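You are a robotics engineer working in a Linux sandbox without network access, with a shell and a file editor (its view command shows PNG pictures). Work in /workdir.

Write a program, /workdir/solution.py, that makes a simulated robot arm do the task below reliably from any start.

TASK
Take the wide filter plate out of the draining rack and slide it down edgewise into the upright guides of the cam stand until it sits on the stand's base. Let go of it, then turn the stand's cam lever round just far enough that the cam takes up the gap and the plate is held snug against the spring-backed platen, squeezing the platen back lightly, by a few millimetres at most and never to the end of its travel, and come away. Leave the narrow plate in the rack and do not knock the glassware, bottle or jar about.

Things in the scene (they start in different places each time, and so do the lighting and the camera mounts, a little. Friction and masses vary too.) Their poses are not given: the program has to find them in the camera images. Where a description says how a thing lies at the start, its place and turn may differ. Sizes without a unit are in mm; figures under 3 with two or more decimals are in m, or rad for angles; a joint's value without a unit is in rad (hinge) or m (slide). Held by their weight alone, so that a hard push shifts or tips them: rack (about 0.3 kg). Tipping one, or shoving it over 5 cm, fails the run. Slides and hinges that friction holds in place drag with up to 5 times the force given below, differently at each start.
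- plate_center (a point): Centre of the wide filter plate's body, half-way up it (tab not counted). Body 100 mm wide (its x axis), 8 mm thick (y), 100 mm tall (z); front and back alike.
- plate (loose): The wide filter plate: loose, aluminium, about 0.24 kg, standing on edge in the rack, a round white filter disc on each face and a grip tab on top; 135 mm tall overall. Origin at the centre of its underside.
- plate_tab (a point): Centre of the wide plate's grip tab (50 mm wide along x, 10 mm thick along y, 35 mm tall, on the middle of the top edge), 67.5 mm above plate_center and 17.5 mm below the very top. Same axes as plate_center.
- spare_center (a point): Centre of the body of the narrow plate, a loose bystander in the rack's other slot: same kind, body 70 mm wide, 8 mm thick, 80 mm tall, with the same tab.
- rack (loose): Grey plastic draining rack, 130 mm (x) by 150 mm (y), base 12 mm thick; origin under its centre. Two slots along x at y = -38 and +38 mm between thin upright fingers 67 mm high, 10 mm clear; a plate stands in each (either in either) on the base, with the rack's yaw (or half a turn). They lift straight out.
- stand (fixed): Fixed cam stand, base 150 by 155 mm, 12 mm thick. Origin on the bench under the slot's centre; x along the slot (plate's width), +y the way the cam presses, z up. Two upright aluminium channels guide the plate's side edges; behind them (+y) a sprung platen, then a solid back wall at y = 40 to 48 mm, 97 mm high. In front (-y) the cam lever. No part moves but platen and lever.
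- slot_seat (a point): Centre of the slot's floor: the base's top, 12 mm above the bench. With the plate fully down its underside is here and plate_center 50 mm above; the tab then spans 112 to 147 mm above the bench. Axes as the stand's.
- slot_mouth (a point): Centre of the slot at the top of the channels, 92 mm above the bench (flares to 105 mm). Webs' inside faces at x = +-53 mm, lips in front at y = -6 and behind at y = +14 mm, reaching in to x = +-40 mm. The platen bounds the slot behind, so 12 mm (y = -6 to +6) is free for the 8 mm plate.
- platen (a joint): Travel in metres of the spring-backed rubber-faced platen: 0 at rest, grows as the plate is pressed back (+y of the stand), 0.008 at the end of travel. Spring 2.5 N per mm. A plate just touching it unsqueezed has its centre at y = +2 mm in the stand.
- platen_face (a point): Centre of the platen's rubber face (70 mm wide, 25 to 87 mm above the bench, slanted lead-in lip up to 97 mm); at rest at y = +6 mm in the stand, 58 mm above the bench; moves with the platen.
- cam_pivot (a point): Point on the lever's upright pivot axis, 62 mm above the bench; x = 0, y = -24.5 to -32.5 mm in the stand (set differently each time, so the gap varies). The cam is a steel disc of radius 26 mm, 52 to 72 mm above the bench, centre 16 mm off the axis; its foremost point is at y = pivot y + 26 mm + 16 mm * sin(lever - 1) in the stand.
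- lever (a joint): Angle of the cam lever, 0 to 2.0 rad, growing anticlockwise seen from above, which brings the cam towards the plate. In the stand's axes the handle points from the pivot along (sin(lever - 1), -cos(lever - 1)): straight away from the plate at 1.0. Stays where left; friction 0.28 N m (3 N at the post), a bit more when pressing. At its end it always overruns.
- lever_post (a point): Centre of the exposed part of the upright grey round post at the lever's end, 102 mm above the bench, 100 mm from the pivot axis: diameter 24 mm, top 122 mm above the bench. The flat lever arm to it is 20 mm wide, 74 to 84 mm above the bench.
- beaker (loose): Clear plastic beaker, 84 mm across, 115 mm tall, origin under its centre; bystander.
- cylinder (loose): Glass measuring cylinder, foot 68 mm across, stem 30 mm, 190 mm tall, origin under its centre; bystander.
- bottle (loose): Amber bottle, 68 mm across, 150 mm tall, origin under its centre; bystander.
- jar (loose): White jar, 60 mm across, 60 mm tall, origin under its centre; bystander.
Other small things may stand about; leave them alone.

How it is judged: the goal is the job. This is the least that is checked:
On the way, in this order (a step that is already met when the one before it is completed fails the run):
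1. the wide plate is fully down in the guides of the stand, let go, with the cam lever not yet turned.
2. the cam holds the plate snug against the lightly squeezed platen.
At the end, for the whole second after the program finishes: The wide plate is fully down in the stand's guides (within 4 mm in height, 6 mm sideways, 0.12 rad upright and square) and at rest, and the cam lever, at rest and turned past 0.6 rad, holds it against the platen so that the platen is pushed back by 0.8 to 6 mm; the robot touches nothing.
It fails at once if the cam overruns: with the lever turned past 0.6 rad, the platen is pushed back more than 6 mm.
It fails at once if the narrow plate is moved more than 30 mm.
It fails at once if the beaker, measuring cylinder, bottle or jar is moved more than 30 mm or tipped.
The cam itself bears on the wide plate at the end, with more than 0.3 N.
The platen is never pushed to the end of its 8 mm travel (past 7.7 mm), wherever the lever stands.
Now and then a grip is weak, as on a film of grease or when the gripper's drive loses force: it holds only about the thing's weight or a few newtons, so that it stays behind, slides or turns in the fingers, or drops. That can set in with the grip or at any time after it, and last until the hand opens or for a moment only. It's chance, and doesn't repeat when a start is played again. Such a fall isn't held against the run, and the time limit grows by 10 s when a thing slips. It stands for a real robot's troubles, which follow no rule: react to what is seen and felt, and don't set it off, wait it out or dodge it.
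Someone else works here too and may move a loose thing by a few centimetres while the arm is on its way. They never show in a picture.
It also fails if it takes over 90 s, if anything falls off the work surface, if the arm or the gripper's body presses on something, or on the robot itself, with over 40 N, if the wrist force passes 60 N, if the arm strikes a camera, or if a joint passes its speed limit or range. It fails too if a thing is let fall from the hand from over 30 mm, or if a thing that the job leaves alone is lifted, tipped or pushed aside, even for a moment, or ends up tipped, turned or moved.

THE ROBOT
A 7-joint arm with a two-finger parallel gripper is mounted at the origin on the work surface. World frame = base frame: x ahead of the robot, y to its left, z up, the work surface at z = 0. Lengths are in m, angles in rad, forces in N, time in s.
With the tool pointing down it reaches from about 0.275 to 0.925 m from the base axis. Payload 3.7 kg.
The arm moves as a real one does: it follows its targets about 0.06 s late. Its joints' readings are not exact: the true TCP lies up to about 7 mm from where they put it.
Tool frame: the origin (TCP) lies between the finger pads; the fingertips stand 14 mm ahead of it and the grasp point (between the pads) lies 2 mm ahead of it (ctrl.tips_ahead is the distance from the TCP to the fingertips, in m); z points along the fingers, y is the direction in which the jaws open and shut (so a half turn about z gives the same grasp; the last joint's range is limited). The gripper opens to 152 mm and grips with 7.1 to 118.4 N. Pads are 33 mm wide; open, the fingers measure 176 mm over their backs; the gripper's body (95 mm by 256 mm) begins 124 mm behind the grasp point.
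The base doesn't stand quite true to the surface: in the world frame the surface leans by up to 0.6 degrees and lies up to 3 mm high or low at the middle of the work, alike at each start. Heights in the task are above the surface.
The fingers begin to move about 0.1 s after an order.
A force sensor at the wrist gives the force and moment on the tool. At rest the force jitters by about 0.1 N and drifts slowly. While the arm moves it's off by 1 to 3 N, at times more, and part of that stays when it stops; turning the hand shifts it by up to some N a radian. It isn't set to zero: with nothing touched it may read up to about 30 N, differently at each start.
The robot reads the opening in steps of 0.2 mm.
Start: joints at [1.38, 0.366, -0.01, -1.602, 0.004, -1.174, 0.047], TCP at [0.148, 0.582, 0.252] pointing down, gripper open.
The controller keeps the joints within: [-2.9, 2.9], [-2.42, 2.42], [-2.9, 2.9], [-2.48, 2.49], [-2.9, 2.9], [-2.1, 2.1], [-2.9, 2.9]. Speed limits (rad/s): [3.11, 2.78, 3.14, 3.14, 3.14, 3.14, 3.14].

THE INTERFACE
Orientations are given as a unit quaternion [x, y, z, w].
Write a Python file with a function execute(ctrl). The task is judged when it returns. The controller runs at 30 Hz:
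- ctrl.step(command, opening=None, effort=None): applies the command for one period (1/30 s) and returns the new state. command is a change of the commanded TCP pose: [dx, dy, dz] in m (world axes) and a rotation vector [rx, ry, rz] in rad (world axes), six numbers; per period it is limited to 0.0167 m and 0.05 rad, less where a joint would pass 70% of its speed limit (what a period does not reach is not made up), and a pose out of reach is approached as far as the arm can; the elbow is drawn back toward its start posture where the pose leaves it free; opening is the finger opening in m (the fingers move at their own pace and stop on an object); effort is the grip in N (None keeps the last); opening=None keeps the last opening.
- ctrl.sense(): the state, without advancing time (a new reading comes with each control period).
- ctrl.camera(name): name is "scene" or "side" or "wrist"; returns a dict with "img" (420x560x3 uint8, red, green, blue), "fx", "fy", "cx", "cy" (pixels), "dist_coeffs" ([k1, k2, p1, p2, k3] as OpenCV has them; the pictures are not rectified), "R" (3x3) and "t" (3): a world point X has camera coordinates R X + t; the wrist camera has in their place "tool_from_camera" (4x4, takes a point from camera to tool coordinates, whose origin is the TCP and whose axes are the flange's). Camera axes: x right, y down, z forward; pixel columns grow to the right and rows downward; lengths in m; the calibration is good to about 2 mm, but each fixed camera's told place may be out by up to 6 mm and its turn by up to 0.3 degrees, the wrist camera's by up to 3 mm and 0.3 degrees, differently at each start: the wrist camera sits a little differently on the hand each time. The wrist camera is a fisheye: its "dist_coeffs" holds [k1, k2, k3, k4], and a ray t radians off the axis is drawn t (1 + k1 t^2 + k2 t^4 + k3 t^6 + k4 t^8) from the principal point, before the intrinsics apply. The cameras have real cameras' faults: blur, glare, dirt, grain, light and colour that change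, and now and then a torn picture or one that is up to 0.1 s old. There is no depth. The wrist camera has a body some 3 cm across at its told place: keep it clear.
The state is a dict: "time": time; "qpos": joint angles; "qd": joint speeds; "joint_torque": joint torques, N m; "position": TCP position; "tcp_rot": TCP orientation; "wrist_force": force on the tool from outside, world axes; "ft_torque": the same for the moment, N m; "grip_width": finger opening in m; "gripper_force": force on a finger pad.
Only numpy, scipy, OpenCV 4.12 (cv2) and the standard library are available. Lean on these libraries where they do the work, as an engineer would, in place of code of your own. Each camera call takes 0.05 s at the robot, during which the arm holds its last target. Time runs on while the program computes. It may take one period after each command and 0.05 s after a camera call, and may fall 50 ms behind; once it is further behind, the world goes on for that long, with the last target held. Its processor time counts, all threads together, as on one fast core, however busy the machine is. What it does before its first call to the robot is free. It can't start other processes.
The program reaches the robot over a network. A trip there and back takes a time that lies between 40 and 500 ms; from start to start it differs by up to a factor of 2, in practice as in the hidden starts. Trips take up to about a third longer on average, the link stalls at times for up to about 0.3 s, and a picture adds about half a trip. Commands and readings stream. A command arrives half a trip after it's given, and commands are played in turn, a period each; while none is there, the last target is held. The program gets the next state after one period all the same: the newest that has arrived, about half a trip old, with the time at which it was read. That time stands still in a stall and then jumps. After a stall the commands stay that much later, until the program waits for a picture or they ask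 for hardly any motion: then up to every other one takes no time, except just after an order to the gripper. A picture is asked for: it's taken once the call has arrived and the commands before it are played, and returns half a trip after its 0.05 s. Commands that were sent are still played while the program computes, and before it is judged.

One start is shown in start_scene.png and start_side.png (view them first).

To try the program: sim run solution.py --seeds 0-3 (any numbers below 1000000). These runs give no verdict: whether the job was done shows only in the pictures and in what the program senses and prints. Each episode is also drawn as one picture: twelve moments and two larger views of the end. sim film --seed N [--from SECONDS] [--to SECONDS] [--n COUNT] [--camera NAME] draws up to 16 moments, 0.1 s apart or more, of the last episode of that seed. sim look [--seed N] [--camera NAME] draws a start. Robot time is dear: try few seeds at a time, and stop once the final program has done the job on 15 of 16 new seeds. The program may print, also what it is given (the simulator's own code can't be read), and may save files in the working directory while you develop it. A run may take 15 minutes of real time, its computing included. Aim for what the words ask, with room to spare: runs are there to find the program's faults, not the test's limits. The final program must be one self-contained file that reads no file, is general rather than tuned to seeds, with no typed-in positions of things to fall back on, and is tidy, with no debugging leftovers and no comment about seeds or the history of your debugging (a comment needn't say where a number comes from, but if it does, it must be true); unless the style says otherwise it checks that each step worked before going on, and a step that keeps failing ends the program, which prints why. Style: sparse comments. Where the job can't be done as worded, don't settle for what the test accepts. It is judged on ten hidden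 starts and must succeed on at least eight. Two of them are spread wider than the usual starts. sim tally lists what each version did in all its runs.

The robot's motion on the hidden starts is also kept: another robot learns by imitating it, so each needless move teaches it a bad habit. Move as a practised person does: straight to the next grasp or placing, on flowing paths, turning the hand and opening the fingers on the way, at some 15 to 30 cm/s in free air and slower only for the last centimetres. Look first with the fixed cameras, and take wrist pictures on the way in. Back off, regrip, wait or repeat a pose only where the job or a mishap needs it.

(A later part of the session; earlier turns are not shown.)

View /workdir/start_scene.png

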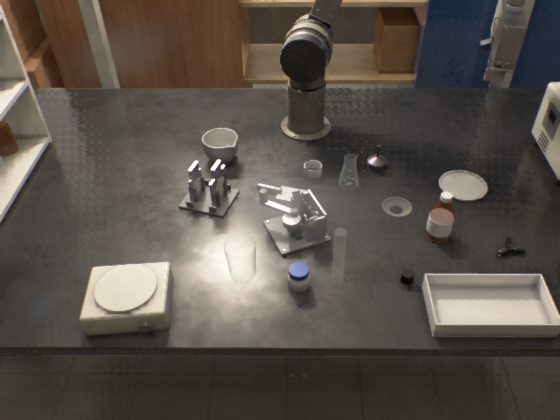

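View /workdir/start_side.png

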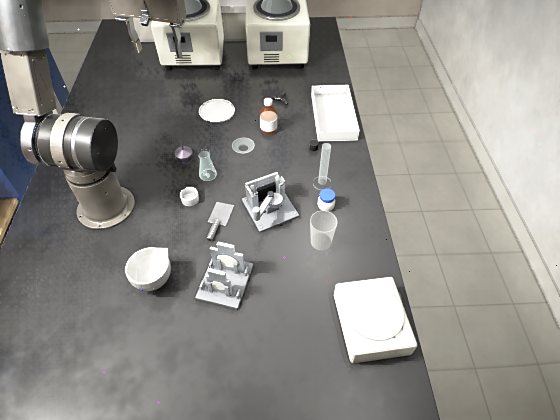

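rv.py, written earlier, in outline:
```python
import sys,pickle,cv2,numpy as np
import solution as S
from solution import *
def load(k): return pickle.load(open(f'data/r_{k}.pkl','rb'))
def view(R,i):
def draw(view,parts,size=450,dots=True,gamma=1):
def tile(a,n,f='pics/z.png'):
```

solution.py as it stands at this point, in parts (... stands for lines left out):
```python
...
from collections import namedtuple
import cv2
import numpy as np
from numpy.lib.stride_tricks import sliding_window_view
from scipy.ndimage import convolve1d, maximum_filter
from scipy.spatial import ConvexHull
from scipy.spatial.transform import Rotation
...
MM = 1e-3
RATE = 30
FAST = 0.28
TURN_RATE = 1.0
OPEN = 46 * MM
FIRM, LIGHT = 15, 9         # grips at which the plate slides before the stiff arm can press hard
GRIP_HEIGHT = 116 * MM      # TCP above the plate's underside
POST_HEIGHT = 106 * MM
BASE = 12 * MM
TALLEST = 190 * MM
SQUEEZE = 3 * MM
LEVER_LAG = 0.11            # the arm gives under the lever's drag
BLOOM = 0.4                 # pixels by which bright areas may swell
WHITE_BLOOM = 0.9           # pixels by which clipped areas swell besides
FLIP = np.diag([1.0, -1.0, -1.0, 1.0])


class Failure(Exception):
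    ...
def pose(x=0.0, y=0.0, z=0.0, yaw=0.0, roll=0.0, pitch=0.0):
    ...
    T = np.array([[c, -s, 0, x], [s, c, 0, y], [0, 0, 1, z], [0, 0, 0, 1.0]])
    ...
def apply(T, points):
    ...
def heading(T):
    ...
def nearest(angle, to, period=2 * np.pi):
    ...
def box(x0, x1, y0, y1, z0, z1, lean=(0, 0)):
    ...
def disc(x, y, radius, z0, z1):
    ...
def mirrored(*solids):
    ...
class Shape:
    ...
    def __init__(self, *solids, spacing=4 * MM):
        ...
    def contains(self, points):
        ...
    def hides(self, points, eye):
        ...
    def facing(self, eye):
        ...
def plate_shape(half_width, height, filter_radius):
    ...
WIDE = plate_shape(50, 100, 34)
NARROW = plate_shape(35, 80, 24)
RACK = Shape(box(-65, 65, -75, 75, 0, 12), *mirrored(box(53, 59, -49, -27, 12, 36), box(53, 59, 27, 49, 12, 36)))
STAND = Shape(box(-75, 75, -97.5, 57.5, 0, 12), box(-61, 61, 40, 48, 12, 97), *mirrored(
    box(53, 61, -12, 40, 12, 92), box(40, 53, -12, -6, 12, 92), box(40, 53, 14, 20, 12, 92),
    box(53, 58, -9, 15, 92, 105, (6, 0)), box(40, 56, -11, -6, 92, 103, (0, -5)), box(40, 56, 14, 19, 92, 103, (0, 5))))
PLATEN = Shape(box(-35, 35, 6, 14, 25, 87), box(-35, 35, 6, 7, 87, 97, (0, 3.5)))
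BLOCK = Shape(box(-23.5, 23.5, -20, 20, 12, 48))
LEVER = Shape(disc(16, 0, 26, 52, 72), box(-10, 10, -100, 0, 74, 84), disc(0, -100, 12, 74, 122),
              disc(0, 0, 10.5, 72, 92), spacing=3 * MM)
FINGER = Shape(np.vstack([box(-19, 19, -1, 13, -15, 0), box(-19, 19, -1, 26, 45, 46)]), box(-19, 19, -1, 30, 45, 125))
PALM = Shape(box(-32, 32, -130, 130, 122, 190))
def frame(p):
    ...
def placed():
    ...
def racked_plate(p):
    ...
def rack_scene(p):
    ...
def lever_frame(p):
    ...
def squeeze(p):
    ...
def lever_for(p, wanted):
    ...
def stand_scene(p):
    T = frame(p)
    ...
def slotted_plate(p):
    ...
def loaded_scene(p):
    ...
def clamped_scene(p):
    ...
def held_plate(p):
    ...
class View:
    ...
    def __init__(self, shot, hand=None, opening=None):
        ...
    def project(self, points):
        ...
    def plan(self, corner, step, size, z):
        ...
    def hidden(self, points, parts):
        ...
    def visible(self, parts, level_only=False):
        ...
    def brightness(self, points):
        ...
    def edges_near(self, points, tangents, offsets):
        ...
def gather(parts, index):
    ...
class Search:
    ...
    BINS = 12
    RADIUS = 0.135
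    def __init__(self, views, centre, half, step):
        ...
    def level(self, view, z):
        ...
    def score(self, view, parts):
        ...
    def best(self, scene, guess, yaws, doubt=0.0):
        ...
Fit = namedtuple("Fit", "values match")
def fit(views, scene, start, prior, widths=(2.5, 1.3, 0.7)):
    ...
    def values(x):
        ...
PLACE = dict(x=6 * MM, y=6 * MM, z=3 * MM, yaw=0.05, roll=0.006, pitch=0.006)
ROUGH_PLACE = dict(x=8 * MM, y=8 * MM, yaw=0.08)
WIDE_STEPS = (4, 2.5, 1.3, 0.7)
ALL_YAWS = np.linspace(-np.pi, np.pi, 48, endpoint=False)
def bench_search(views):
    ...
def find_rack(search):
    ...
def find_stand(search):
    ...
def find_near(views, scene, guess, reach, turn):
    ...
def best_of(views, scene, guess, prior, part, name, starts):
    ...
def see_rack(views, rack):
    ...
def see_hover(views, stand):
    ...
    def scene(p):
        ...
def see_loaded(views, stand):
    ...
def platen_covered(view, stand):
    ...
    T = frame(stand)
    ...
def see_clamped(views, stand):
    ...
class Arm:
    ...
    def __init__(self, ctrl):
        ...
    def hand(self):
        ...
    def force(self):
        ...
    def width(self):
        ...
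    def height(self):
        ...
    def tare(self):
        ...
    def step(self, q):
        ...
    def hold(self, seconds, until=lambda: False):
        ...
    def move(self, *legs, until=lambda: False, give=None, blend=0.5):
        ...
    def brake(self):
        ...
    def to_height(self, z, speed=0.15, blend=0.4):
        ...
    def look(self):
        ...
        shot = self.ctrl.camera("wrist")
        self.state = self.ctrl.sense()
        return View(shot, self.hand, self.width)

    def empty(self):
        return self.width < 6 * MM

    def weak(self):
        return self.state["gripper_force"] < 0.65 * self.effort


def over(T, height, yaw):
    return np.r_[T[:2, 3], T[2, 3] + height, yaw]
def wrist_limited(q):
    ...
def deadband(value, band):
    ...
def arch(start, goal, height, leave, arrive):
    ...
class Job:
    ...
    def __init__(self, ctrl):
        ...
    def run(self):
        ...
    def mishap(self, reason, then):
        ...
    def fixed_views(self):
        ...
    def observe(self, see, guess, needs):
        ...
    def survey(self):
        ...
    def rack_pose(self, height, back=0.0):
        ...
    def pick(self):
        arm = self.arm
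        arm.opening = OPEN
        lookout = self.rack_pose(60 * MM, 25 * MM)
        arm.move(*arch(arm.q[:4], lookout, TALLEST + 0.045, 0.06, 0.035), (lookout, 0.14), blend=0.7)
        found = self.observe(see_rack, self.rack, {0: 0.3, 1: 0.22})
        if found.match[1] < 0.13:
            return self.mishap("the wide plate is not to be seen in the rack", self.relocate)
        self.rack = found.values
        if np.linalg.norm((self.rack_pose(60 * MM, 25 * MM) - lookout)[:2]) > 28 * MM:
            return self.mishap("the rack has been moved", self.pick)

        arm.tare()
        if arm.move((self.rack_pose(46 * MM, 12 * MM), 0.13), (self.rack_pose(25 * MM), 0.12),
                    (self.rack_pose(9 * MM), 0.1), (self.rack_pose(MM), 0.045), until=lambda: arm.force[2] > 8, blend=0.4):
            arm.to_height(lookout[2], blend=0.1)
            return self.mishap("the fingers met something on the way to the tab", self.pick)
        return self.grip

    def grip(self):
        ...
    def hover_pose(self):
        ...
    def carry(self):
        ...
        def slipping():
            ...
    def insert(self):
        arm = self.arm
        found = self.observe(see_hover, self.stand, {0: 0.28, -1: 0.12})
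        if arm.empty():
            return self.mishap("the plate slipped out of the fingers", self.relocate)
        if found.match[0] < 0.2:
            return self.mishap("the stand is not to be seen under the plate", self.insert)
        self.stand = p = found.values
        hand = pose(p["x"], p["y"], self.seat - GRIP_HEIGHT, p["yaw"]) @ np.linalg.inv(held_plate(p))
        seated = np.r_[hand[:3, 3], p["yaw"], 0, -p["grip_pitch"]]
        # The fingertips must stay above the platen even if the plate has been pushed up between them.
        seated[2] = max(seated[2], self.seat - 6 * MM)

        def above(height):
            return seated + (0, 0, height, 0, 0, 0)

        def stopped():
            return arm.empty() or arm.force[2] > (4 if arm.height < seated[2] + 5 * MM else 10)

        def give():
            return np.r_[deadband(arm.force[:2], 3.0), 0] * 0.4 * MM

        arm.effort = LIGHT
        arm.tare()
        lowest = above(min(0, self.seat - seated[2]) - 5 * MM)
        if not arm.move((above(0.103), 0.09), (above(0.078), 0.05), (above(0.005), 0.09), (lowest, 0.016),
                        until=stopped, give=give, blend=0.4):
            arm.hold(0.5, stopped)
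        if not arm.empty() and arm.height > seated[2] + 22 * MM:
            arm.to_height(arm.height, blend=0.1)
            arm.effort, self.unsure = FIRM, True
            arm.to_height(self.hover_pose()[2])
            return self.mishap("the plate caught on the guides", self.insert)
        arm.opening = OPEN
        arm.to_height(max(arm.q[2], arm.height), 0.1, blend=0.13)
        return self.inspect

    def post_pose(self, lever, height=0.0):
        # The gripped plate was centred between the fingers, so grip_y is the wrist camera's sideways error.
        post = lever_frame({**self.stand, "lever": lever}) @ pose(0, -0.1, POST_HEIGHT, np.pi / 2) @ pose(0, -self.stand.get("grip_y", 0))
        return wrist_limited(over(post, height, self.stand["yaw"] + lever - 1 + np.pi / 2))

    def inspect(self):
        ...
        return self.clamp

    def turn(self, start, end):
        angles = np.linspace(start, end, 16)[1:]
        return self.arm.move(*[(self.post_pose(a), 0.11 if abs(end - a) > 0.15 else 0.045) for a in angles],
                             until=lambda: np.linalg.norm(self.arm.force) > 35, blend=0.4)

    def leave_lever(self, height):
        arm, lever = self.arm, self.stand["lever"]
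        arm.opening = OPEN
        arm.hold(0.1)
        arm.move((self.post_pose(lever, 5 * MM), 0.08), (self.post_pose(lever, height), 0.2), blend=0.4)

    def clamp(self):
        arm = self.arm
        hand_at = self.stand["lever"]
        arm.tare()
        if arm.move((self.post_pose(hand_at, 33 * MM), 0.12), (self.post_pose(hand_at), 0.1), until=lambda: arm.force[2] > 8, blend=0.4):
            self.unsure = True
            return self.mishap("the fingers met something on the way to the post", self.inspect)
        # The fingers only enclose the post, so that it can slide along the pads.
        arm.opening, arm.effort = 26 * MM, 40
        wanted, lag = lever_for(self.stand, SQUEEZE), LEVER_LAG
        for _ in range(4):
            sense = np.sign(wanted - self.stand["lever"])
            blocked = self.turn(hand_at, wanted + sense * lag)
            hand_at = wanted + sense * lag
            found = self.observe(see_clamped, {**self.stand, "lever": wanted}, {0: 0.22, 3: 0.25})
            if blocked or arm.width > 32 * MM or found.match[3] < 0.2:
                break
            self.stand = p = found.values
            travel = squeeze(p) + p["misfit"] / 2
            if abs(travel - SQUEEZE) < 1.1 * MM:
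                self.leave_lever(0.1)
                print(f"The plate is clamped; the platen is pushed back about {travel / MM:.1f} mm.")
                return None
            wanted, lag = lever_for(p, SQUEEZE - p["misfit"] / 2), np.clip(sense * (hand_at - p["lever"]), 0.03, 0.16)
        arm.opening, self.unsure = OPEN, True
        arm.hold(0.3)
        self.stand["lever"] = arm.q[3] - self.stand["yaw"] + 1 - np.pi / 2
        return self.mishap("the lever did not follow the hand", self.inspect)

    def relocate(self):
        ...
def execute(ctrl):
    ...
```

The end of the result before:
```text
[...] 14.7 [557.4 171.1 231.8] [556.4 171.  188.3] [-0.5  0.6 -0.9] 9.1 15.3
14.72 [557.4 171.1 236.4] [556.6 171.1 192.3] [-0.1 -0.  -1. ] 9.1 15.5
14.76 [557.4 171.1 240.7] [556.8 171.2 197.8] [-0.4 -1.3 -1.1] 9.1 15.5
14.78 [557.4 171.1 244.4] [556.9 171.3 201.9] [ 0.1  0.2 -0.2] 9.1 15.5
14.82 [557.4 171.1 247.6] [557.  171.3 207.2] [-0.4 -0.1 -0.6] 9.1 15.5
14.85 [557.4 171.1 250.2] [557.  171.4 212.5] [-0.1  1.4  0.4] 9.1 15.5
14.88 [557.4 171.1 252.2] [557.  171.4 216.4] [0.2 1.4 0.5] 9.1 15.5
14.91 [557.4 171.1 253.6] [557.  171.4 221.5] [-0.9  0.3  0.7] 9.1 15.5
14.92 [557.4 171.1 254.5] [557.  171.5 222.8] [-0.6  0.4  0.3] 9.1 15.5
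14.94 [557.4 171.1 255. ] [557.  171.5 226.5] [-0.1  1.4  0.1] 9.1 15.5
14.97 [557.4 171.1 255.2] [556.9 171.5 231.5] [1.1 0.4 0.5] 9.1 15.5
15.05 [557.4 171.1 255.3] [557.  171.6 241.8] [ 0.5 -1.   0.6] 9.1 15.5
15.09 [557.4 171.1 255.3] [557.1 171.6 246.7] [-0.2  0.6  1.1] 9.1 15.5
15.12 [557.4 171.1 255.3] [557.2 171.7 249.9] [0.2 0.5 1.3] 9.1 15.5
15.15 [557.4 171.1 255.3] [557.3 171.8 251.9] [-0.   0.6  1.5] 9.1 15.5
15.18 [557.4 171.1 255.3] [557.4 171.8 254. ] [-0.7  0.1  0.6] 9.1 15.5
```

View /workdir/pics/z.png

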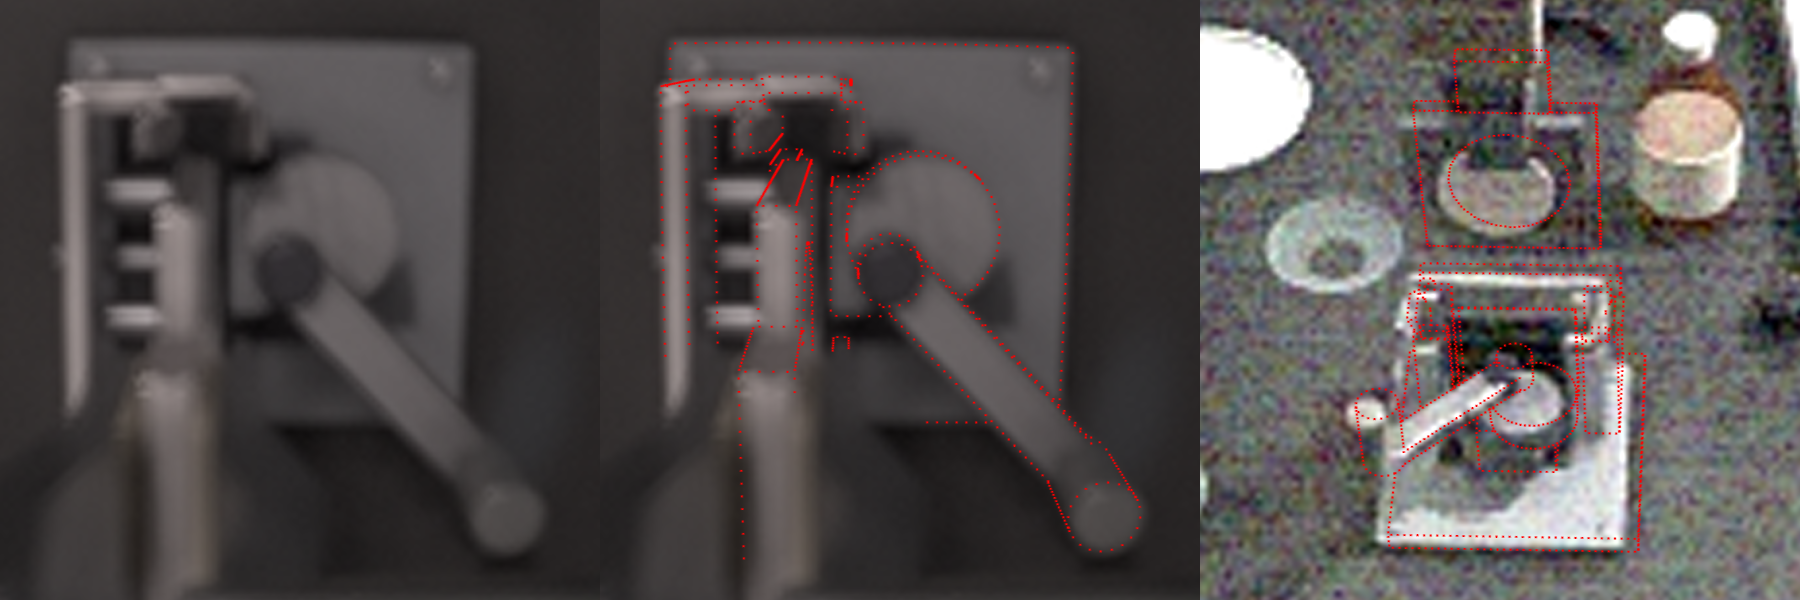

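```bash
cd /workdir; cat > t8.py <<'E'
from rv import *
import glob,os
for f in sorted(glob.glob('data/r_*'),key=os.path.getmtime):
    R=pickle.load(open(f,'rb'));H=[x for x in R['fits'] if 'grip_x' in x['prior']];L=[x for x in R['fits'] if 'across' in x['prior']]
    if not H or not L:continue
    p=H[0]['values'];Rm=pose(yaw=p['yaw'])[:3,:3]
    S_=[(s['position'][2],Rm.T@(s['wrist_force']-z)) for q,o,z,s in R['steps'] if o==0 and np.hypot(q[0]-p['x'],q[1]-p['y'])<.01]
    m=lambda a,b:np.mean([F for z,F in S_ if a<z<b],0)
    g=[(s['wrist_force']-z) for q,o,z,s in R['steps'] if o==0 and q[1]<-.1 and q[2]<.145]
    print(f,'mouth',m(.195,.22),'mid',m(.15,.185),'low',m(.136,.145),'across %.1f along %.1f piv %.1f gy %.1f'%tuple(1e3*v for v in(L[0]['values']['across'],L[0]['values']['along'],p['pivot'],p['grip_y'])),'grip peak',np.abs(g).max(0))
E
python3 t8.py
```

```text
data/r_36740.pkl mouth [-0.1 -0.6  0.7] mid [-0.4 -1.6  0.5] low [-0.4 -0.  -0.1] across 0.6 along -0.8 piv -26.5 gy -1.6 grip peak [ 5.9 12.8  4.9]
data/r_94717.pkl mouth [-0.   0.   0.6] mid [-0.4 -0.   0.5] low [-0.3  0.1 -0.3] across -2.0 along 0.4 piv -29.0 gy 0.1 grip peak [0.4 1.1 3.2]
data/r_93866.pkl mouth [0.6 0.3 0.5] mid [0.5 0.7 0.1] low [ 0.4  0.7 -0.7] across -1.7 along 0.8 piv -27.7 gy -0.8 grip peak [0.7 4.  3.7]
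data/r_06462.pkl mouth [-0.3 -0.  -0.1] mid [ 0.1 -0.5 -0.2] low [-0.5  0.1 -0.6] across 0.6 along -0.1 piv -30.6 gy -2.6 grip peak [1.1 1.9 2.5]
data/r_99337.pkl mouth [ 0.1 -0.   0.7] mid [-0.  -2.   0.3] low [ 0.  -2.5  0.5] across 0.8 along -0.9 piv -29.5 gy -1.1 grip peak [ 0.7  0.9 11.2]
data/r_33405.pkl mouth [0.4 0.2 0.4] mid [ 0.2  0.  -0. ] low [ 0.1  0.2 -0.8] across -1.5 along 0.4 piv -30.0 gy -1.2 grip peak [1.3 0.7 2.6]
data/r_07390.pkl mouth [-0.1 -0.4  0.6] mid [-0.  -2.6 -0. ] low [-0.1 -4.1 -0.4] across 0.7 along 0.0 piv -28.6 gy -2.2 grip peak [1.7 1.5 3.6]
data/r_58790.pkl mouth [ 0.2  0.8 -0.1] mid [0.2 1.1 0.1] low [ 0.1  0.5 -1.2] across -1.9 along 0.6 piv -26.2 gy -0.4 grip peak [0.6 1.1 3.6]
data/r_16074.pkl mouth [-0.3 -0.2  0.8] mid [-0.3 -0.3  0.3] low [-0.6 -0.5 -0.1] across 0.8 along 0.9 piv -29.7 gy 0.2 grip peak [0.5 0.9 3.5]
data/r_57951.pkl mouth [-0.2  0.3  0.8] mid [0.1 0.4 0.2] low [ 0.1  0.2 -0.3] across -2.0 along 0.5 piv -26.3 gy -1.5 grip peak [1.6 7.4 9.5]
data/r_44575.pkl mouth [ 0.5 -0.4  0.8] mid [ 0.1 -2.   1.1] low [ 0.1 -2.8 -0.4] across 0.4 along 0.9 piv -30.6 gy -1.3 grip peak [0.6 1.4 2.9]
data/r_87095.pkl mouth [-0.3 -0.1  0.6] mid [-0.2  0.2  0.2] low [-0.3  1.3 -0. ] across -1.6 along 0.5 piv -26.9 gy -1.9 grip peak [ 1.4  3.2 11.5]
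data/r_73496.pkl mouth [0.4 0.  0.8] mid [-0.4 -0.4  0.2] low [0.1 0.6 3.2] across -1.0 along 0.6 piv -26.0 gy -1.8 grip peak [ 3.4  7.  17.4]
data/r_48038.pkl mouth [ 0.3 -0.4  0.6] mid [-0.3 -1.7  0.5] low [-0.5 -2.1 -0.6] across 0.9 along -0.4 piv -31.9 gy -0.6 grip peak [1.4 1.  2.7]
data/r_38241.pkl mouth [0.1 0.2 0.5] mid [-0.2 -0.7  0.2] low [-0.6 -0.4  4.1] across -0.3 along -0.5 piv -28.5 gy -2.1 grip peak [1.5 3.2 3.8]
data/r_78903.pkl mouth [ 0.1 -0.   0.9] mid [0.1 0.1 0.3] low [ 0.3 -0.2  1. ] across -0.2 along -0.2 piv -31.2 gy -1.3 grip peak [ 3.1  2.3 21. ]
data/r_12401.pkl mouth nan mid nan low nan across -0.2 along -0.6 piv -29.5 gy 0.4 grip peak [0.7 0.9 3.2]
data/r_63056.pkl mouth [-0.2 -0.8 -0.1] mid [-0.6 -0.3 -0.3] low [-0.1 -0.4 -0.3] across 0.2 along -0.6 piv -32.0 gy -0.5 grip peak [1.  0.9 3.4]
data/r_92040.pkl mouth [0.3 0.7 0.9] mid [-0.1  0.   0.3] low [-0.1 -0.4 -0.3] across -1.7 along 0.4 piv -28.4 gy -1.5 grip peak [1.  1.1 4.1]
data/r_36950.pkl mouth [-0.5 -0.4  0.2] mid [ 0.1 -0.1 -0.3] low [ 0.2 -0.3 -0.7] across -0.5 along -0.3 piv -27.8 gy -0.5 grip peak [1.3 0.9 3.3]
data/r_98613.pkl mouth [-0.2 -0.1  0.1] mid [ 0.1 -0.   0.5] low [-0.2 -0.5 -0.3] across 0.2 along -0.1 piv -31.8 gy -0.9 grip peak [0.7 1.  3. ]
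data/r_33172.pkl mouth [-0.2  0.1 -0.1] mid [ 0.1 -1.4 -0.1] low [ 0.1 -2.4 -0.2] across 1.3 along -0.2 piv -27.7 gy -1.8 grip peak [1.6 0.7 3.6]
data/r_66213.pkl mouth [0.1 0.5 0.2] mid [-0.2  0.   0.1] low [ 0.4  0.1 -0.5] across 0.2 along 0.1 piv -25.1 gy -2.6 grip peak [1.1 2.1 2.5]
data/r_58880.pkl mouth [-0.5 -0.4  0.8] mid [-0.4 -2.3  0.6] low [-0.6 -3.2  0.8] across 1.1 along -0.7 piv -28.9 gy 0.1 grip peak [1.4 0.7 3.4]
data/r_33660.pkl mouth [ 0.2 -0.2  0.4] mid [0.3 1.  3.5] low [1.1 0.2 5.7] across -1.2 along -0.6 piv -25.4 gy -1.1 grip peak [2.3 1.  3.2]
numpy/_core/fromnumeric.py:3860: RuntimeWarning: Mean of empty slice.
  return _methods._mean(a, axis=axis, dtype=dtype,
numpy/_core/_methods.py:144: RuntimeWarning: invalid value encountered in scalar divide
  ret = ret.dtype.type(ret / rcount)
```

```bash
cd /workdir; python3 - <<'E'
s=open('solution.py').read()
def rep(a,b):
    global s
    assert a in s,a
    s=s.replace(a,b)
rep("LEVER_LAG = 0.11 ","LEVER_LAG = 0.1  ")
rep('''        hand = pose(p["x"], p["y"], self.seat - GRIP_HEIGHT, p["yaw"]) @ np.linalg.inv(held_plate(p))
''','''        # A close-set pivot's block juts into the slot, so the plate then keeps to the platen's side.
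        aim = np.clip(p["pivot"] + 27.5 * MM, 0, 2 * MM)
        hand = pose(p["x"], p["y"], self.seat - GRIP_HEIGHT, p["yaw"]) @ pose(y=aim) @ np.linalg.inv(held_plate(p))
''')
rep("deadband(arm.force[:2], 3.0), 0] * 0.4 * MM","deadband(arm.force[:2], 2.5), 0] * MM")
rep("< 1.1 * MM","< 1.2 * MM")
rep('''        post = lever_frame({**self.stand, "lever": lever}) @ pose(0, -0.1, POST_HEIGHT, np.pi / 2) @ pose(0, -self.stand.get("grip_y", 0))
''','''        post = lever_frame({**self.stand, "lever": lever}) @ pose(0, -0.1, POST_HEIGHT, np.pi / 2)
        post = post @ pose(y=-self.stand.get("grip_y", 0))
''')
rep('''        if arm.move((self.post_pose(hand_at, 33 * MM), 0.12), (self.post_pose(hand_at), 0.1), until=lambda: arm.force[2] > 8, blend=0.4):''','''        if arm.move((self.post_pose(hand_at, 33 * MM), 0.12), (self.post_pose(hand_at), 0.1),
                    until=arm.pressing, blend=0.4):''')
rep("until=lambda: arm.force[2] > 8, blend","until=arm.pressing, blend")
rep('''    def weak(self):''','''    def pressing(self):
        return self.force[2] > 8

    def weak(self):''')
rep('''    def leave_lever(self, height):''','''    def leave_lever(self):''')
rep("self.post_pose(lever, height), 0.2)","self.post_pose(lever, 0.1), 0.2)")
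rep("self.leave_lever(0.1)","self.leave_lever()")
open('solution.py','w').write(s)
E
awk 'length>120{print FILENAME": "FNR": "length}' solution.py; cat solution.py
```

```text
solution.py: 206: 124
solution.py: 218: 123
solution.py: 255: 125
solution.py: 358: 122
solution.py: 374: 124
solution.py: 411: 125
solution.py: 656: 127
"""Moves the wide filter plate from the rack into the cam stand and clamps it lightly."""
from collections import namedtuple

import cv2
import numpy as np
from numpy.lib.stride_tricks import sliding_window_view
from scipy.ndimage import convolve1d, maximum_filter
from scipy.spatial import ConvexHull
from scipy.spatial.transform import Rotation

cv2.setNumThreads(1)

MM = 1e-3
RATE = 30
FAST = 0.28
TURN_RATE = 1.0
OPEN = 46 * MM
FIRM, LIGHT = 15, 9         # grips at which the plate slides before the stiff arm can press hard
GRIP_HEIGHT = 116 * MM      # TCP above the plate's underside
POST_HEIGHT = 106 * MM
BASE = 12 * MM
TALLEST = 190 * MM
SQUEEZE = 3 * MM
LEVER_LAG = 0.1             # the arm gives under the lever's drag
BLOOM = 0.4                 # pixels by which bright areas may swell
WHITE_BLOOM = 0.9           # pixels by which clipped areas swell besides
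FLIP = np.diag([1.0, -1.0, -1.0, 1.0])


class Failure(Exception):
    """The job cannot go on."""


# ---------------------------------------------------------------- geometry

def pose(x=0.0, y=0.0, z=0.0, yaw=0.0, roll=0.0, pitch=0.0):
    c, s = np.cos(yaw), np.sin(yaw)
    T = np.array([[c, -s, 0, x], [s, c, 0, y], [0, 0, 1, z], [0, 0, 0, 1.0]])
    if roll or pitch:
        T[:3, :3] = T[:3, :3] @ cv2.Rodrigues(np.array([roll, pitch, 0.0]))[0]
    return T


def apply(T, points):
    return np.asarray(points) @ T[:3, :3].T + T[:3, 3]


def heading(T):
    return np.arctan2(T[1, 0], T[0, 0])


def nearest(angle, to, period=2 * np.pi):
    return angle + period * round((to - angle) / period)


def box(x0, x1, y0, y1, z0, z1, lean=(0, 0)):
    return MM * np.array([(x + k * lean[0], y + k * lean[1], z)
                          for x in (x0, x1) for y in (y0, y1) for k, z in enumerate((z0, z1))])


def disc(x, y, radius, z0, z1):
    rim = 1.008 * radius * np.exp(2j * np.pi * np.arange(20) / 20)
    return MM * np.array([(x + r.real, y + r.imag, z) for r in rim for z in (z0, z1)])


def mirrored(*solids):
    return [solid * (side, 1, 1) for solid in solids for side in (1, -1)]


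class Shape:
    """A rigid union of convex solids, with sample points along its edges."""

    def __init__(self, *solids, spacing=4 * MM):
        hulls = [ConvexHull(solid) for solid in solids]
        planes = [np.unique(hull.equations.round(7) + 0.0, axis=0) for hull in hulls]
        self.planes = np.vstack(planes)
        self.first = np.cumsum([0] + [len(p) for p in planes[:-1]])
        rows = []
        for hull in hulls:
            for i, near in enumerate(hull.neighbors):
                for j in near[near > i]:
                    n1, n2 = hull.equations[[i, j], :3]
                    if n1 @ n2 < 0.999:
                        a, b = hull.points[np.intersect1d(hull.simplices[i], hull.simplices[j])]
                        length = np.linalg.norm(b - a)
                        count = max(1, round(length / spacing))
                        rows += [(a + (b - a) * (m + 0.5) / count, (b - a) / length, n1, n2) for m in range(count)]
        points, tangents, n1, n2 = np.array(rows).transpose(1, 0, 2)
        sharp = (n1 * n2).sum(1) < 0.9
        # Seams between flush solids are not edges.
        filled = sum(self.contains(points + 0.3 * MM * side) for side in (n1 - n2, n2 - n1, n1 + n2))
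        keep = (filled % 2 == 0) | ~sharp
        self.points, self.tangents, self.n1, self.n2, self.sharp = (a[keep] for a in (points, tangents, n1, n2, sharp))
        self.level = (np.abs(self.tangents[:, 2]) < 0.01) & (self.points[:, 2] > 7 * MM)

    def contains(self, points):
        depth = points @ self.planes[:, :3].T + self.planes[:, 3]
        return (np.maximum.reduceat(depth, self.first, axis=1) < 0).any(1)

    def hides(self, points, eye):
        start = (self.planes[:, :3] @ points.T + self.planes[:, 3:] + 0.2 * MM).astype(np.float32)
        rate = (self.planes[:, :3] @ eye + self.planes[:, 3]).astype(np.float32)[:, None] - start
        cross = -start / np.where(rate == 0, np.float32(1e-9), rate)
        enter = np.maximum.reduceat(np.where(rate < 0, cross, 0), self.first)
        leave = np.minimum.reduceat(np.where(rate >= 0, cross, 1), self.first)
        return (enter < leave).any(0)

    def facing(self, eye):
        ray = eye - self.points
        a, b = (self.n1 * ray).sum(1) > 0, (self.n2 * ray).sum(1) > 0
        return np.flatnonzero(np.where(self.sharp, a | b, a ^ b))


def plate_shape(half_width, height, filter_radius):
    filter_disc = disc(0, height / 2, filter_radius, -4.4, 4.4)[:, [0, 2, 1]]
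    return Shape(box(-half_width, half_width, -4, 4, 0, height), box(-25, 25, -5, 5, height, height + 35),
                 filter_disc, spacing=2.5 * MM)


WIDE = plate_shape(50, 100, 34)
NARROW = plate_shape(35, 80, 24)
RACK = Shape(box(-65, 65, -75, 75, 0, 12), *mirrored(box(53, 59, -49, -27, 12, 36), box(53, 59, 27, 49, 12, 36)))
STAND = Shape(box(-75, 75, -97.5, 57.5, 0, 12), box(-61, 61, 40, 48, 12, 97), *mirrored(
    box(53, 61, -12, 40, 12, 92), box(40, 53, -12, -6, 12, 92), box(40, 53, 14, 20, 12, 92),
    box(53, 58, -9, 15, 92, 105, (6, 0)), box(40, 56, -11, -6, 92, 103, (0, -5)), box(40, 56, 14, 19, 92, 103, (0, 5))))
PLATEN = Shape(box(-35, 35, 6, 14, 25, 87), box(-35, 35, 6, 7, 87, 97, (0, 3.5)))
BLOCK = Shape(box(-23.5, 23.5, -20, 20, 12, 48))
LEVER = Shape(disc(16, 0, 26, 52, 72), box(-10, 10, -100, 0, 74, 84), disc(0, -100, 12, 74, 122),
              disc(0, 0, 10.5, 72, 92), spacing=3 * MM)
FINGER = Shape(np.vstack([box(-19, 19, -1, 13, -15, 0), box(-19, 19, -1, 26, 45, 46)]), box(-19, 19, -1, 30, 45, 125))
PALM = Shape(box(-32, 32, -130, 130, 122, 190))


def frame(p):
    return pose(p["x"], p["y"], p["z"], p["yaw"], p["roll"], p["pitch"])


def placed():
    return dict.fromkeys(("x", "y", "z", "yaw", "roll", "pitch"), 0.0)


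def racked_plate(p):
    return frame(p) @ pose(p["along"], -38 * MM, BASE, 0, p["lean"])


def rack_scene(p):
    return [(RACK, frame(p)), (WIDE, racked_plate(p)), (NARROW, frame(p) @ pose(p["spare"], 38 * MM, BASE))]


def lever_frame(p):
    return frame(p) @ pose(0, p["pivot"], 0, p["lever"] - 1)


def squeeze(p):
    """How far the cam reaches past the face of a plate that just touches the platen."""
    return p["pivot"] + 28 * MM + 16 * MM * np.sin(p["lever"] - 1)


def lever_for(p, wanted):
    return 1 + np.arcsin(np.clip((wanted - 28 * MM - p["pivot"]) / (16 * MM), -0.35, 0.7))


def stand_scene(p):
    T = frame(p)
    return [(STAND, T), (PLATEN, T @ pose(0, p["platen"])), (BLOCK, T @ pose(0, p["pivot"])), (LEVER, lever_frame(p))]


def slotted_plate(p):
    # Placed by its top, which is what the wrist camera sees best.
    return frame(p) @ pose(p["along"], p["across"], BASE + GRIP_HEIGHT + p["rise"], 0, p["lean"]) @ pose(z=-GRIP_HEIGHT)


def loaded_scene(p):
    return stand_scene(p) + [(WIDE, slotted_plate(p))]


def clamped_scene(p):
    travel = squeeze(p) + p["misfit"]
    return loaded_scene({**p, "platen": max(travel, 0), "across": 2 * MM + travel})


def held_plate(p):
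    """The plate in the hand's frame, which is the tool's with z turned up."""
    return pose(p["grip_x"], p["grip_y"], p["grip_z"], 0, 0, p["grip_pitch"]) @ pose(z=-GRIP_HEIGHT)


# ---------------------------------------------------------------- vision

class View:
    """One calibrated picture; a wrist picture also needs the hand's pose and opening."""

    def __init__(self, shot, hand=None, opening=None):
        self.K = np.array([[shot["fx"], 0, shot["cx"]], [0, shot["fy"], shot["cy"]], [0, 0, 1]])
        self.dist = np.asarray(shot["dist_coeffs"], float)
        self.hand = hand
        if hand is None:
            self.lens, self.slack, self.screens = cv2, 5 * MM, []
            self.T = np.vstack([np.c_[shot["R"], shot["t"]], [0, 0, 0, 1]])
        else:
            self.lens, self.slack = cv2.fisheye, 0.0
            self.screens = [(PALM, hand)] + [(FINGER, hand @ pose(yaw=a) @ pose(y=opening / 2)) for a in (0, np.pi)]
            self.T = np.linalg.inv(hand @ FLIP @ shot["tool_from_camera"])
        self.eye = np.linalg.inv(self.T)[:3, 3]
        self.gray = cv2.GaussianBlur(shot["img"].astype(np.float32) @ np.full(3, 1 / 3, np.float32), (0, 0), 0.6)
        self.gradient = np.dstack([cv2.Scharr(self.gray, -1, 1, 0), cv2.Scharr(self.gray, -1, 0, 1)]) / 32
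        self.white = cv2.dilate(np.clip((self.gray - 240) / 12, 0, 1), cv2.getStructuringElement(cv2.MORPH_ELLIPSE, (7, 7)))
        middle = np.s_[60:260:2, 140:420:2]
        unclipped = self.gray[middle] <= max(240, np.percentile(self.gray[middle], 10))
        self.noise = 0.4 + 2 * float(np.median(np.abs(self.gradient[middle][unclipped])))

    def project(self, points):
        local = apply(self.T, points).reshape(-1, 1, 3)
        return self.lens.projectPoints(local, np.zeros(3), np.zeros(3), self.K, self.dist)[0].reshape(-1, 2)

    def plan(self, corner, step, size, z):
        """The picture laid onto the level plane at height z."""
        H = self.T[:3] @ np.array([[step, 0, corner[0]], [0, step, corner[1]], [0, 0, z], [0, 0, 1]])
        u, v = self.lens.initUndistortRectifyMap(self.K, self.dist, np.linalg.inv(H), np.eye(3), tuple(size), cv2.CV_32FC1)
        return cv2.remap(self.gray, u, v, cv2.INTER_LINEAR, borderMode=cv2.BORDER_REPLICATE)

    def hidden(self, points, parts):
        inverses = [(shape, np.linalg.inv(T)) for shape, T in parts + self.screens]
        return np.any([shape.hides(apply(T, points), apply(T, self.eye)) for shape, T in inverses], 0)

    def visible(self, parts, level_only=False):
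        """For each (shape, pose), the indices of the edge samples in sight."""
        index = [shape.facing(apply(np.linalg.inv(T), self.eye)) for shape, T in parts]
        if level_only:
            index = [i[shape.level[i]][::2] for (shape, _), i in zip(parts, index)]
        hidden = self.hidden(gather(parts, index)[0], parts)
        return [i[~h] for i, h in zip(index, np.split(hidden, np.cumsum([len(i) for i in index])))]

    def brightness(self, points):
        return np.median(cv2.remap(self.gray, self.project(points).astype(np.float32)[None], None, cv2.INTER_LINEAR))

    def edges_near(self, points, tangents, offsets):
        """Signed strengths and offsets of edges along each sample's normal, pixels per metre, and weights."""
        nudges = np.array([0 * points, tangents, *(np.broadcast_to(e, points.shape) for e in np.eye(3))])
        uv, ahead, *shifted = self.project((points + MM * nudges).reshape(-1, 3)).reshape(5, -1, 2)
        length = np.linalg.norm(ahead - uv, axis=1) + 1e-9
        along = (ahead - uv) / length[:, None]
        normal = along[:, ::-1] * (1, -1)
        slope = ((shifted - uv) * normal).sum(2).T / MM
        grid = uv[:, None] + offsets[:, None] * normal[:, None]
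        gradient = sum(cv2.remap(self.gradient, (grid + k * along[:, None]).astype(np.float32), None, cv2.INTER_CUBIC)
                       for k in (-1, 0, 1)) / 3
        rise = np.einsum("nkc,nc->nk", gradient, normal.astype(np.float32))
        power = rise ** 2
        aligned = power / (np.einsum("nkc,nkc->nk", gradient, gradient) + 1e-6)
        strength = power / (power + self.noise ** 2 + 0.15 * power.max(1, keepdims=True)) * aligned ** 4
        strength[:, 1:-1] *= (power[:, 1:-1] > power[:, :-2]) & (power[:, 1:-1] >= power[:, 2:])
        strength[:, [0, -1]] = 0
        inside = np.all((uv > 3) & (uv < np.array(self.gray.shape[::-1]) - 4), axis=1)
        white = cv2.remap(self.white, grid.astype(np.float32), None, cv2.INTER_LINEAR)
        return strength * np.sign(rise), offsets + WHITE_BLOOM * np.sign(rise) * white, slope, np.minimum(length, 1) * inside


def gather(parts, index):
    points = np.vstack([apply(T, shape.points[i]) for (shape, T), i in zip(parts, index)])
    tangents = np.vstack([shape.tangents[i] @ T[:3, :3].T for (shape, T), i in zip(parts, index)])
    return points, tangents


class Search:
    """Scores every place and yaw of a standing thing against the level edges in some pictures."""
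    BINS = 12
    RADIUS = 0.135

    def __init__(self, views, centre, half, step):
        self.views, self.centre, self.step = views, np.asarray(centre), step
        self.half = np.round(np.asarray(half) / step).astype(int)
        self.pad = round(self.RADIUS / step)
        self.levels = {}

    def level(self, view, z):
        if (view, z) not in self.levels:
            reach = self.half + self.pad
            image = view.plan(self.centre - reach * self.step, self.step / 2, 4 * reach + 2, z * MM)
            gx, gy = cv2.Sobel(image, -1, 1, 0), cv2.Sobel(image, -1, 0, 1)
            energy = gx * gx + gy * gy
            scale = energy + 0.2 * cv2.blur(energy, (11, 11)) + 4 * np.median(energy[::3, ::3]) + 15 * view.noise ** 2
            field = [cv2.GaussianBlur(g / scale, (0, 0), 0.8)[::2, ::2] for g in (gx * gx - gy * gy, 2 * gx * gy)]
            turn = np.arange(self.BINS, dtype=np.float32) * 2 * np.pi / self.BINS
            maps = np.tensordot(50 * np.c_[np.cos(turn), np.sin(turn)], field, 1).astype(np.int16)
            self.levels[view, z] = sliding_window_view(maps, tuple(2 * self.half[::-1] + 1), axis=(1, 2))
        return self.levels[view, z]

    def score(self, view, parts):
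        points, tangents = gather(parts, view.visible(parts, level_only=True))
        cells = (np.round((points[:, :2] - self.centre) / self.step).astype(int) + self.pad).clip(0, 2 * self.pad)
        bins = np.round((np.arctan2(tangents[:, 1], tangents[:, 0]) / np.pi + 0.5) * self.BINS) % self.BINS
        heights = np.round((points[:, 2] - BASE) / (5 * MM)) * 5 + 12
        total = np.zeros(2 * self.half[::-1] + 1, np.int16)
        for z, b, (i, j) in zip(heights.tolist(), bins.astype(int).tolist(), cells.tolist()):
            total += self.level(view, z)[b, j, i]
        return total / np.float32(50 * max(len(points), 1))

    def best(self, scene, guess, yaws, doubt=0.0):
        """The best-scoring values; doubt marks down everything that lies far from the guess."""
        scenes = [scene({**guess, "x": self.centre[0], "y": self.centre[1], "yaw": yaw}) for yaw in yaws]
        scores = np.array([[self.score(view, parts) for parts in scenes] for view in self.views])
        if len(self.views) > 1:
            scores = maximum_filter(scores, (1, 1, 2, 2))
        scores = scores.mean(0)
        xs, ys = (c + np.arange(-h, h + 1) * self.step for c, h in zip(self.centre, self.half))
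        if doubt:
            turn, y, x = np.ix_((yaws - guess["yaw"]) / 0.1, (ys - guess["y"]) / 0.018, (xs - guess["x"]) / 0.018)
            scores *= 1 - doubt * (1 - np.exp(-(turn ** 2 + y ** 2 + x ** 2) / 2))
        k, j, i = np.unravel_index(scores.argmax(), scores.shape)
        return {**guess, "x": xs[i], "y": ys[j], "yaw": yaws[k]}


Fit = namedtuple("Fit", "values match")
< truncated lines 321-441 >
...lamped_scene, dict(stand, misfit=0.0, rise=0.0, lean=0.0), prior, WIDE_STEPS)


# ---------------------------------------------------------------- motion

class Arm:
    """Keeps the commanded hand pose as (x, y, z, yaw, roll, pitch) and streams smooth paths."""

    def __init__(self, ctrl):
        self.ctrl = ctrl
        self.state = ctrl.sense()
        self.sent = self.hand
        self.q = np.r_[self.sent[:3, 3], heading(self.sent), 0.0, 0.0]
        self.stride = np.zeros(6)
        self.opening = self.effort = None
        self.tare()

    @property
    def hand(self):
        T = np.eye(4)
        T[:3, :3], T[:3, 3] = Rotation.from_quat(self.state["tcp_rot"]).as_matrix(), self.state["position"]
        return T @ FLIP

    @property
    def force(self):
        return self.state["wrist_force"] - self.zero

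    @property
    def width(self):
        return self.state["grip_width"]

    @property
    def height(self):
        return self.state["position"][2]

    def tare(self):
        self.zero = np.array(self.state["wrist_force"])

    def step(self, q):
        T = pose(*q)
        turn = Rotation.from_matrix(T[:3, :3] @ self.sent[:3, :3].T).as_rotvec()
        self.state = self.ctrl.step(np.r_[T[:3, 3] - self.sent[:3, 3], turn], self.opening, self.effort)
        self.q, self.stride, self.sent = q, q - self.q, T

    def hold(self, seconds, until=lambda: False):
        for _ in range(round(seconds * RATE)):
            self.step(self.q)
            if until():
                return True
        return False

    def move(self, *legs, until=lambda: False, give=None, blend=0.5):
        """Follows (pose, speed) legs with rounded corners; True if until stopped it.

        give returns a velocity by which the path yields to contact.
        """
        knots = np.array([self.q] + [np.pad(q, (0, 6 - len(q))) for q, _ in legs])
        spans = np.diff(knots, axis=0)
        times = np.maximum(np.linalg.norm(spans[:, :3], axis=1) / [speed for _, speed in legs],
                           np.linalg.norm(spans[:, 3:], axis=1) / TURN_RATE)
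        times = np.r_[0, np.cumsum(times + 1e-6)]
        half = round(blend * RATE / 2)
        clock = np.arange(1 - half, np.ceil(times[-1] * RATE) + half + 1) / RATE
        window = np.hanning(2 * half + 3)[1:-1] ** 0.7
        path = convolve1d([np.interp(clock, times, k) for k in knots.T], window / window.sum(), mode="nearest").T
        offset = np.zeros(6)
        for q in path:
            if give:
                offset[:3] += give() / RATE
            self.step(q + offset)
            if until():
                return True
        return False

    def brake(self):
        stride = self.stride
        for share in np.linspace(1, 0, 7)[1:]:
            self.step(self.q + share * stride)

    def to_height(self, z, speed=0.15, blend=0.4):
        self.move((np.r_[self.q[:2], z, self.q[3:]], speed), blend=blend)

    def look(self):
        self.hold(0.17)
        shot = self.ctrl.camera("wrist")
        self.state = self.ctrl.sense()
        return View(shot, self.hand, self.width)

    def empty(self):
        return self.width < 6 * MM

    def pressing(self):
        return self.force[2] > 8

    def weak(self):
        return self.state["gripper_force"] < 0.65 * self.effort


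def over(T, height, yaw):
    return np.r_[T[:2, 3], T[2, 3] + height, yaw]


def wrist_limited(q):
    azimuth = np.arctan2(q[1], q[0])
    return np.r_[q[:3], np.clip(q[3], azimuth - 2.6, azimuth + 2.6)]


def deadband(value, band):
    return value - np.clip(value, -band, band)


def arch(start, goal, height, leave, arrive):
    """Legs that cross from start to goal at a safe height, keeping off the robot's base."""
    distance = np.linalg.norm((goal - start)[:2])
    legs = []
    if distance > leave + arrive:
        first, last = leave / distance, 1 - arrive / distance
        for share in (first, (first + last) / 2, last):
            q = start + share * (goal - start)
            q[2] = height
            legs.append((q, FAST))
        middle = legs[1][0]
        middle[:2] *= max(1, 0.36 / np.hypot(*middle[:2]))
    return legs


# ---------------------------------------------------------------- the job

class Job:
    """Each step returns the step that comes next, or None when the job is done."""

    def __init__(self, ctrl):
        self.ctrl = ctrl
        self.arm = Arm(ctrl)
        self.mishaps = []
        self.rack = self.stand = self.seat = self.view = None
        self.unsure = False

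    def run(self):
        step = self.survey
        while step:
            step = step()

    def mishap(self, reason, then):
        print(f"{self.arm.state['time']:.1f} s: {reason}")
        self.mishaps.append(reason)
        if self.mishaps.count(reason) > 3 or self.arm.state["time"] > 80:
            raise Failure(reason)
        return then

    def fixed_views(self):
        return [View(self.ctrl.camera(name)) for name in ("scene", "side")]

    def observe(self, see, guess, needs):
        """Fits a wrist picture, calling in the fixed cameras if a part in needs matches too poorly."""
        self.view = self.arm.look()
        found = see([self.view], guess)
        if self.unsure or any(found.match[part] < least for part, least in needs.items()):
            found = see([self.view] + self.fixed_views(), guess)
        self.unsure = False
        return found

    def survey(self):
        search = bench_search(self.fixed_views())
        rack, stand = find_rack(search), find_stand(search)
        if min(rack.match.mean(), stand.match[0]) < 0.22:
            return self.mishap("the fixed cameras do not show both the rack and the stand", self.survey)
        self.rack, self.stand = rack.values, stand.values
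        self.stand["yaw"] = nearest(self.stand["yaw"], np.arctan2(self.stand["y"], self.stand["x"]) - 1)
        return self.pick

    def rack_pose(self, height, back=0.0):
        plate = racked_plate(self.rack)
        yaw = nearest(heading(plate), self.stand["yaw"] / 2, np.pi)
        return over(pose(*apply(plate, (0, 0, GRIP_HEIGHT)), yaw) @ pose(-back), height, yaw)

    def pick(self):
        arm = self.arm
        arm.opening = OPEN
        lookout = self.rack_pose(60 * MM, 25 * MM)
        arm.move(*arch(arm.q[:4], lookout, TALLEST + 0.045, 0.06, 0.035), (lookout, 0.14), blend=0.7)
        found = self.observe(see_rack, self.rack, {0: 0.3, 1: 0.22})
        if found.match[1] < 0.13:
            return self.mishap("the wide plate is not to be seen in the rack", self.relocate)
        self.rack = found.values
        if np.linalg.norm((self.rack_pose(60 * MM, 25 * MM) - lookout)[:2]) > 28 * MM:
            return self.mishap("the rack has been moved", self.pick)

        arm.tare()
        if arm.move((self.rack_pose(46 * MM, 12 * MM), 0.13), (self.rack_pose(25 * MM), 0.12),
                    (self.rack_pose(9 * MM), 0.1), (self.rack_pose(MM), 0.045), until=arm.pressing, blend=0.4):
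            arm.to_height(lookout[2], blend=0.1)
            return self.mishap("the fingers met something on the way to the tab", self.pick)
        return self.grip

    def grip(self):
        arm = self.arm
        arm.opening, arm.effort = 0.0, FIRM
        # The arm sinks a little after a descent, which would press the gripped plate into the rack.
        arm.to_height(self.rack_pose(3.5 * MM)[2], 0.02, blend=0.2)
        arm.hold(1.0, lambda: arm.empty() or (arm.width < 13 * MM and not arm.weak()))
        if abs(arm.width - 10 * MM) > 3 * MM:
            arm.opening = OPEN
            arm.hold(0.3)
            arm.to_height(self.rack_pose(60 * MM)[2])
            return self.mishap("the fingers did not close on the tab", self.pick)
        # The rack's floor and the slot's floor are equally high; the plate settles a little in the fingers.
        self.seat = arm.height + 2 * MM
        return self.carry

    def hover_pose(self):
        return over(frame(self.stand), BASE + GRIP_HEIGHT + 125 * MM, self.stand["yaw"])

    def carry(self):
        arm = self.arm
        start, goal = arm.q[:4], self.hover_pose()

        def slipping():
            self.unsure |= arm.weak()
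            return arm.empty() or (arm.weak() and arm.q[2] < start[2] + 17 * MM)

        if not arm.move((start + (0, 0, 0.02, 0), 0.1), (start + (0, 0, 0.115, 0), 0.2),
                        *arch(start, goal, TALLEST + GRIP_HEIGHT + 0.01, 0.04, 0.05), (goal, 0.18), until=slipping, blend=0.6):
            return self.insert
        arm.brake()
        self.unsure = False
        if arm.empty():
            return self.mishap("the plate slipped out of the fingers", self.relocate)
        arm.to_height(self.rack_pose(MM)[2], 0.06, blend=0.2)
        arm.opening = OPEN / 2
        arm.hold(1.2, lambda: arm.width > 16 * MM)
        return self.mishap("the grip went weak in the rack", self.grip)

    def insert(self):
        arm = self.arm
        found = self.observe(see_hover, self.stand, {0: 0.28, -1: 0.12})
        if arm.empty():
            return self.mishap("the plate slipped out of the fingers", self.relocate)
        if found.match[0] < 0.2:
            return self.mishap("the stand is not to be seen under the plate", self.insert)
        self.stand = p = found.values
        # A close-set pivot's block juts into the slot, so the plate then keeps to the platen's side.
        aim = np.clip(p["pivot"] + 27.5 * MM, 0, 2 * MM)
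        hand = pose(p["x"], p["y"], self.seat - GRIP_HEIGHT, p["yaw"]) @ pose(y=aim) @ np.linalg.inv(held_plate(p))
        seated = np.r_[hand[:3, 3], p["yaw"], 0, -p["grip_pitch"]]
        # The fingertips must stay above the platen even if the plate has been pushed up between them.
        seated[2] = max(seated[2], self.seat - 6 * MM)

        def above(height):
            return seated + (0, 0, height, 0, 0, 0)

        def stopped():
            return arm.empty() or arm.force[2] > (4 if arm.height < seated[2] + 5 * MM else 10)

        def give():
            return np.r_[deadband(arm.force[:2], 2.5), 0] * MM

        arm.effort = LIGHT
        arm.tare()
        lowest = above(min(0, self.seat - seated[2]) - 5 * MM)
        if not arm.move((above(0.103), 0.09), (above(0.078), 0.05), (above(0.005), 0.09), (lowest, 0.016),
                        until=stopped, give=give, blend=0.4):
            arm.hold(0.5, stopped)
        if not arm.empty() and arm.height > seated[2] + 22 * MM:
            arm.to_height(arm.height, blend=0.1)
            arm.effort, self.unsure = FIRM, True
            arm.to_height(self.hover_pose()[2])
            return self.mishap("the plate caught on the guides", self.insert)
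        arm.opening = OPEN
        arm.to_height(max(arm.q[2], arm.height), 0.1, blend=0.13)
        return self.inspect

    def post_pose(self, lever, height=0.0):
        # The gripped plate was centred between the fingers, so grip_y is the wrist camera's sideways error.
        post = lever_frame({**self.stand, "lever": lever}) @ pose(0, -0.1, POST_HEIGHT, np.pi / 2)
        post = post @ pose(y=-self.stand.get("grip_y", 0))
        return wrist_limited(over(post, height, self.stand["yaw"] + lever - 1 + np.pi / 2))

    def inspect(self):
        arm = self.arm
        lookout = self.post_pose(self.stand["lever"], 45 * MM)
        up = np.r_[arm.q[:2], max(arm.q[2], lookout[2] + 22 * MM), arm.q[3]]
        across = up + 0.7 * (lookout - up)
        across[2] = up[2]
        arm.move((up, 0.15), (across, 0.2), (lookout, 0.13), blend=0.55)
        found = self.observe(see_loaded, self.stand, {0: 0.25, 3: 0.25})
        if not platen_covered(self.view, found.values) or found.values["rise"] > 6 * MM:
            return self.mishap("the plate is not down in the guides", self.relocate)
        self.stand = found.values
        if np.linalg.norm((self.post_pose(self.stand["lever"], 45 * MM) - lookout)[:2]) > 15 * MM:
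            return self.mishap("the lever is not where it was expected", self.inspect)
        return self.clamp

    def turn(self, start, end):
        angles = np.linspace(start, end, 16)[1:]
        return self.arm.move(*[(self.post_pose(a), 0.11 if abs(end - a) > 0.15 else 0.045) for a in angles],
                             until=lambda: np.linalg.norm(self.arm.force) > 35, blend=0.4)

    def leave_lever(self):
        arm, lever = self.arm, self.stand["lever"]
        arm.opening = OPEN
        arm.hold(0.1)
        arm.move((self.post_pose(lever, 5 * MM), 0.08), (self.post_pose(lever, 0.1), 0.2), blend=0.4)

    def clamp(self):
        arm = self.arm
        hand_at = self.stand["lever"]
        arm.tare()
        if arm.move((self.post_pose(hand_at, 33 * MM), 0.12), (self.post_pose(hand_at), 0.1),
                    until=arm.pressing, blend=0.4):
            self.unsure = True
            return self.mishap("the fingers met something on the way to the post", self.inspect)
        # The fingers only enclose the post, so that it can slide along the pads.
        arm.opening, arm.effort = 26 * MM, 40
        wanted, lag = lever_for(self.stand, SQUEEZE), LEVER_LAG
        for _ in range(4):
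            sense = np.sign(wanted - self.stand["lever"])
            blocked = self.turn(hand_at, wanted + sense * lag)
            hand_at = wanted + sense * lag
            found = self.observe(see_clamped, {**self.stand, "lever": wanted}, {0: 0.22, 3: 0.25})
            if blocked or arm.width > 32 * MM or found.match[3] < 0.2:
                break
            self.stand = p = found.values
            travel = squeeze(p) + p["misfit"] / 2
            if abs(travel - SQUEEZE) < 1.2 * MM:
                self.leave_lever()
                print(f"The plate is clamped; the platen is pushed back about {travel / MM:.1f} mm.")
                return None
            wanted, lag = lever_for(p, SQUEEZE - p["misfit"] / 2), np.clip(sense * (hand_at - p["lever"]), 0.03, 0.16)
        arm.opening, self.unsure = OPEN, True
        arm.hold(0.3)
        self.stand["lever"] = arm.q[3] - self.stand["yaw"] + 1 - np.pi / 2
        return self.mishap("the lever did not follow the hand", self.inspect)

    def relocate(self):
        """Finds a plate that is not where it should be."""
        arm = self.arm
        arm.opening = OPEN
        arm.to_height(max(arm.q[2], TALLEST + 0.045))
        views = self.fixed_views()
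        racked = fit(views, rack_scene, find_near(views, rack_scene, self.rack, 0.075, 0.36), ROUGH_PLACE)
        if racked.match[1] > 0.22:
            self.rack = racked.values
            return self.pick
        stand = fit(views, stand_scene, self.stand, ROUGH_PLACE).values
        frontal = min(views, key=lambda view: apply(np.linalg.inv(frame(stand)), view.eye)[1])
        if platen_covered(frontal, stand):
            return self.inspect
        return self.mishap("the plate is in neither the rack nor the stand", self.relocate)


def execute(ctrl):
    try:
        Job(ctrl).run()
    except Failure as reason:
        print("Stopped:", reason)
```

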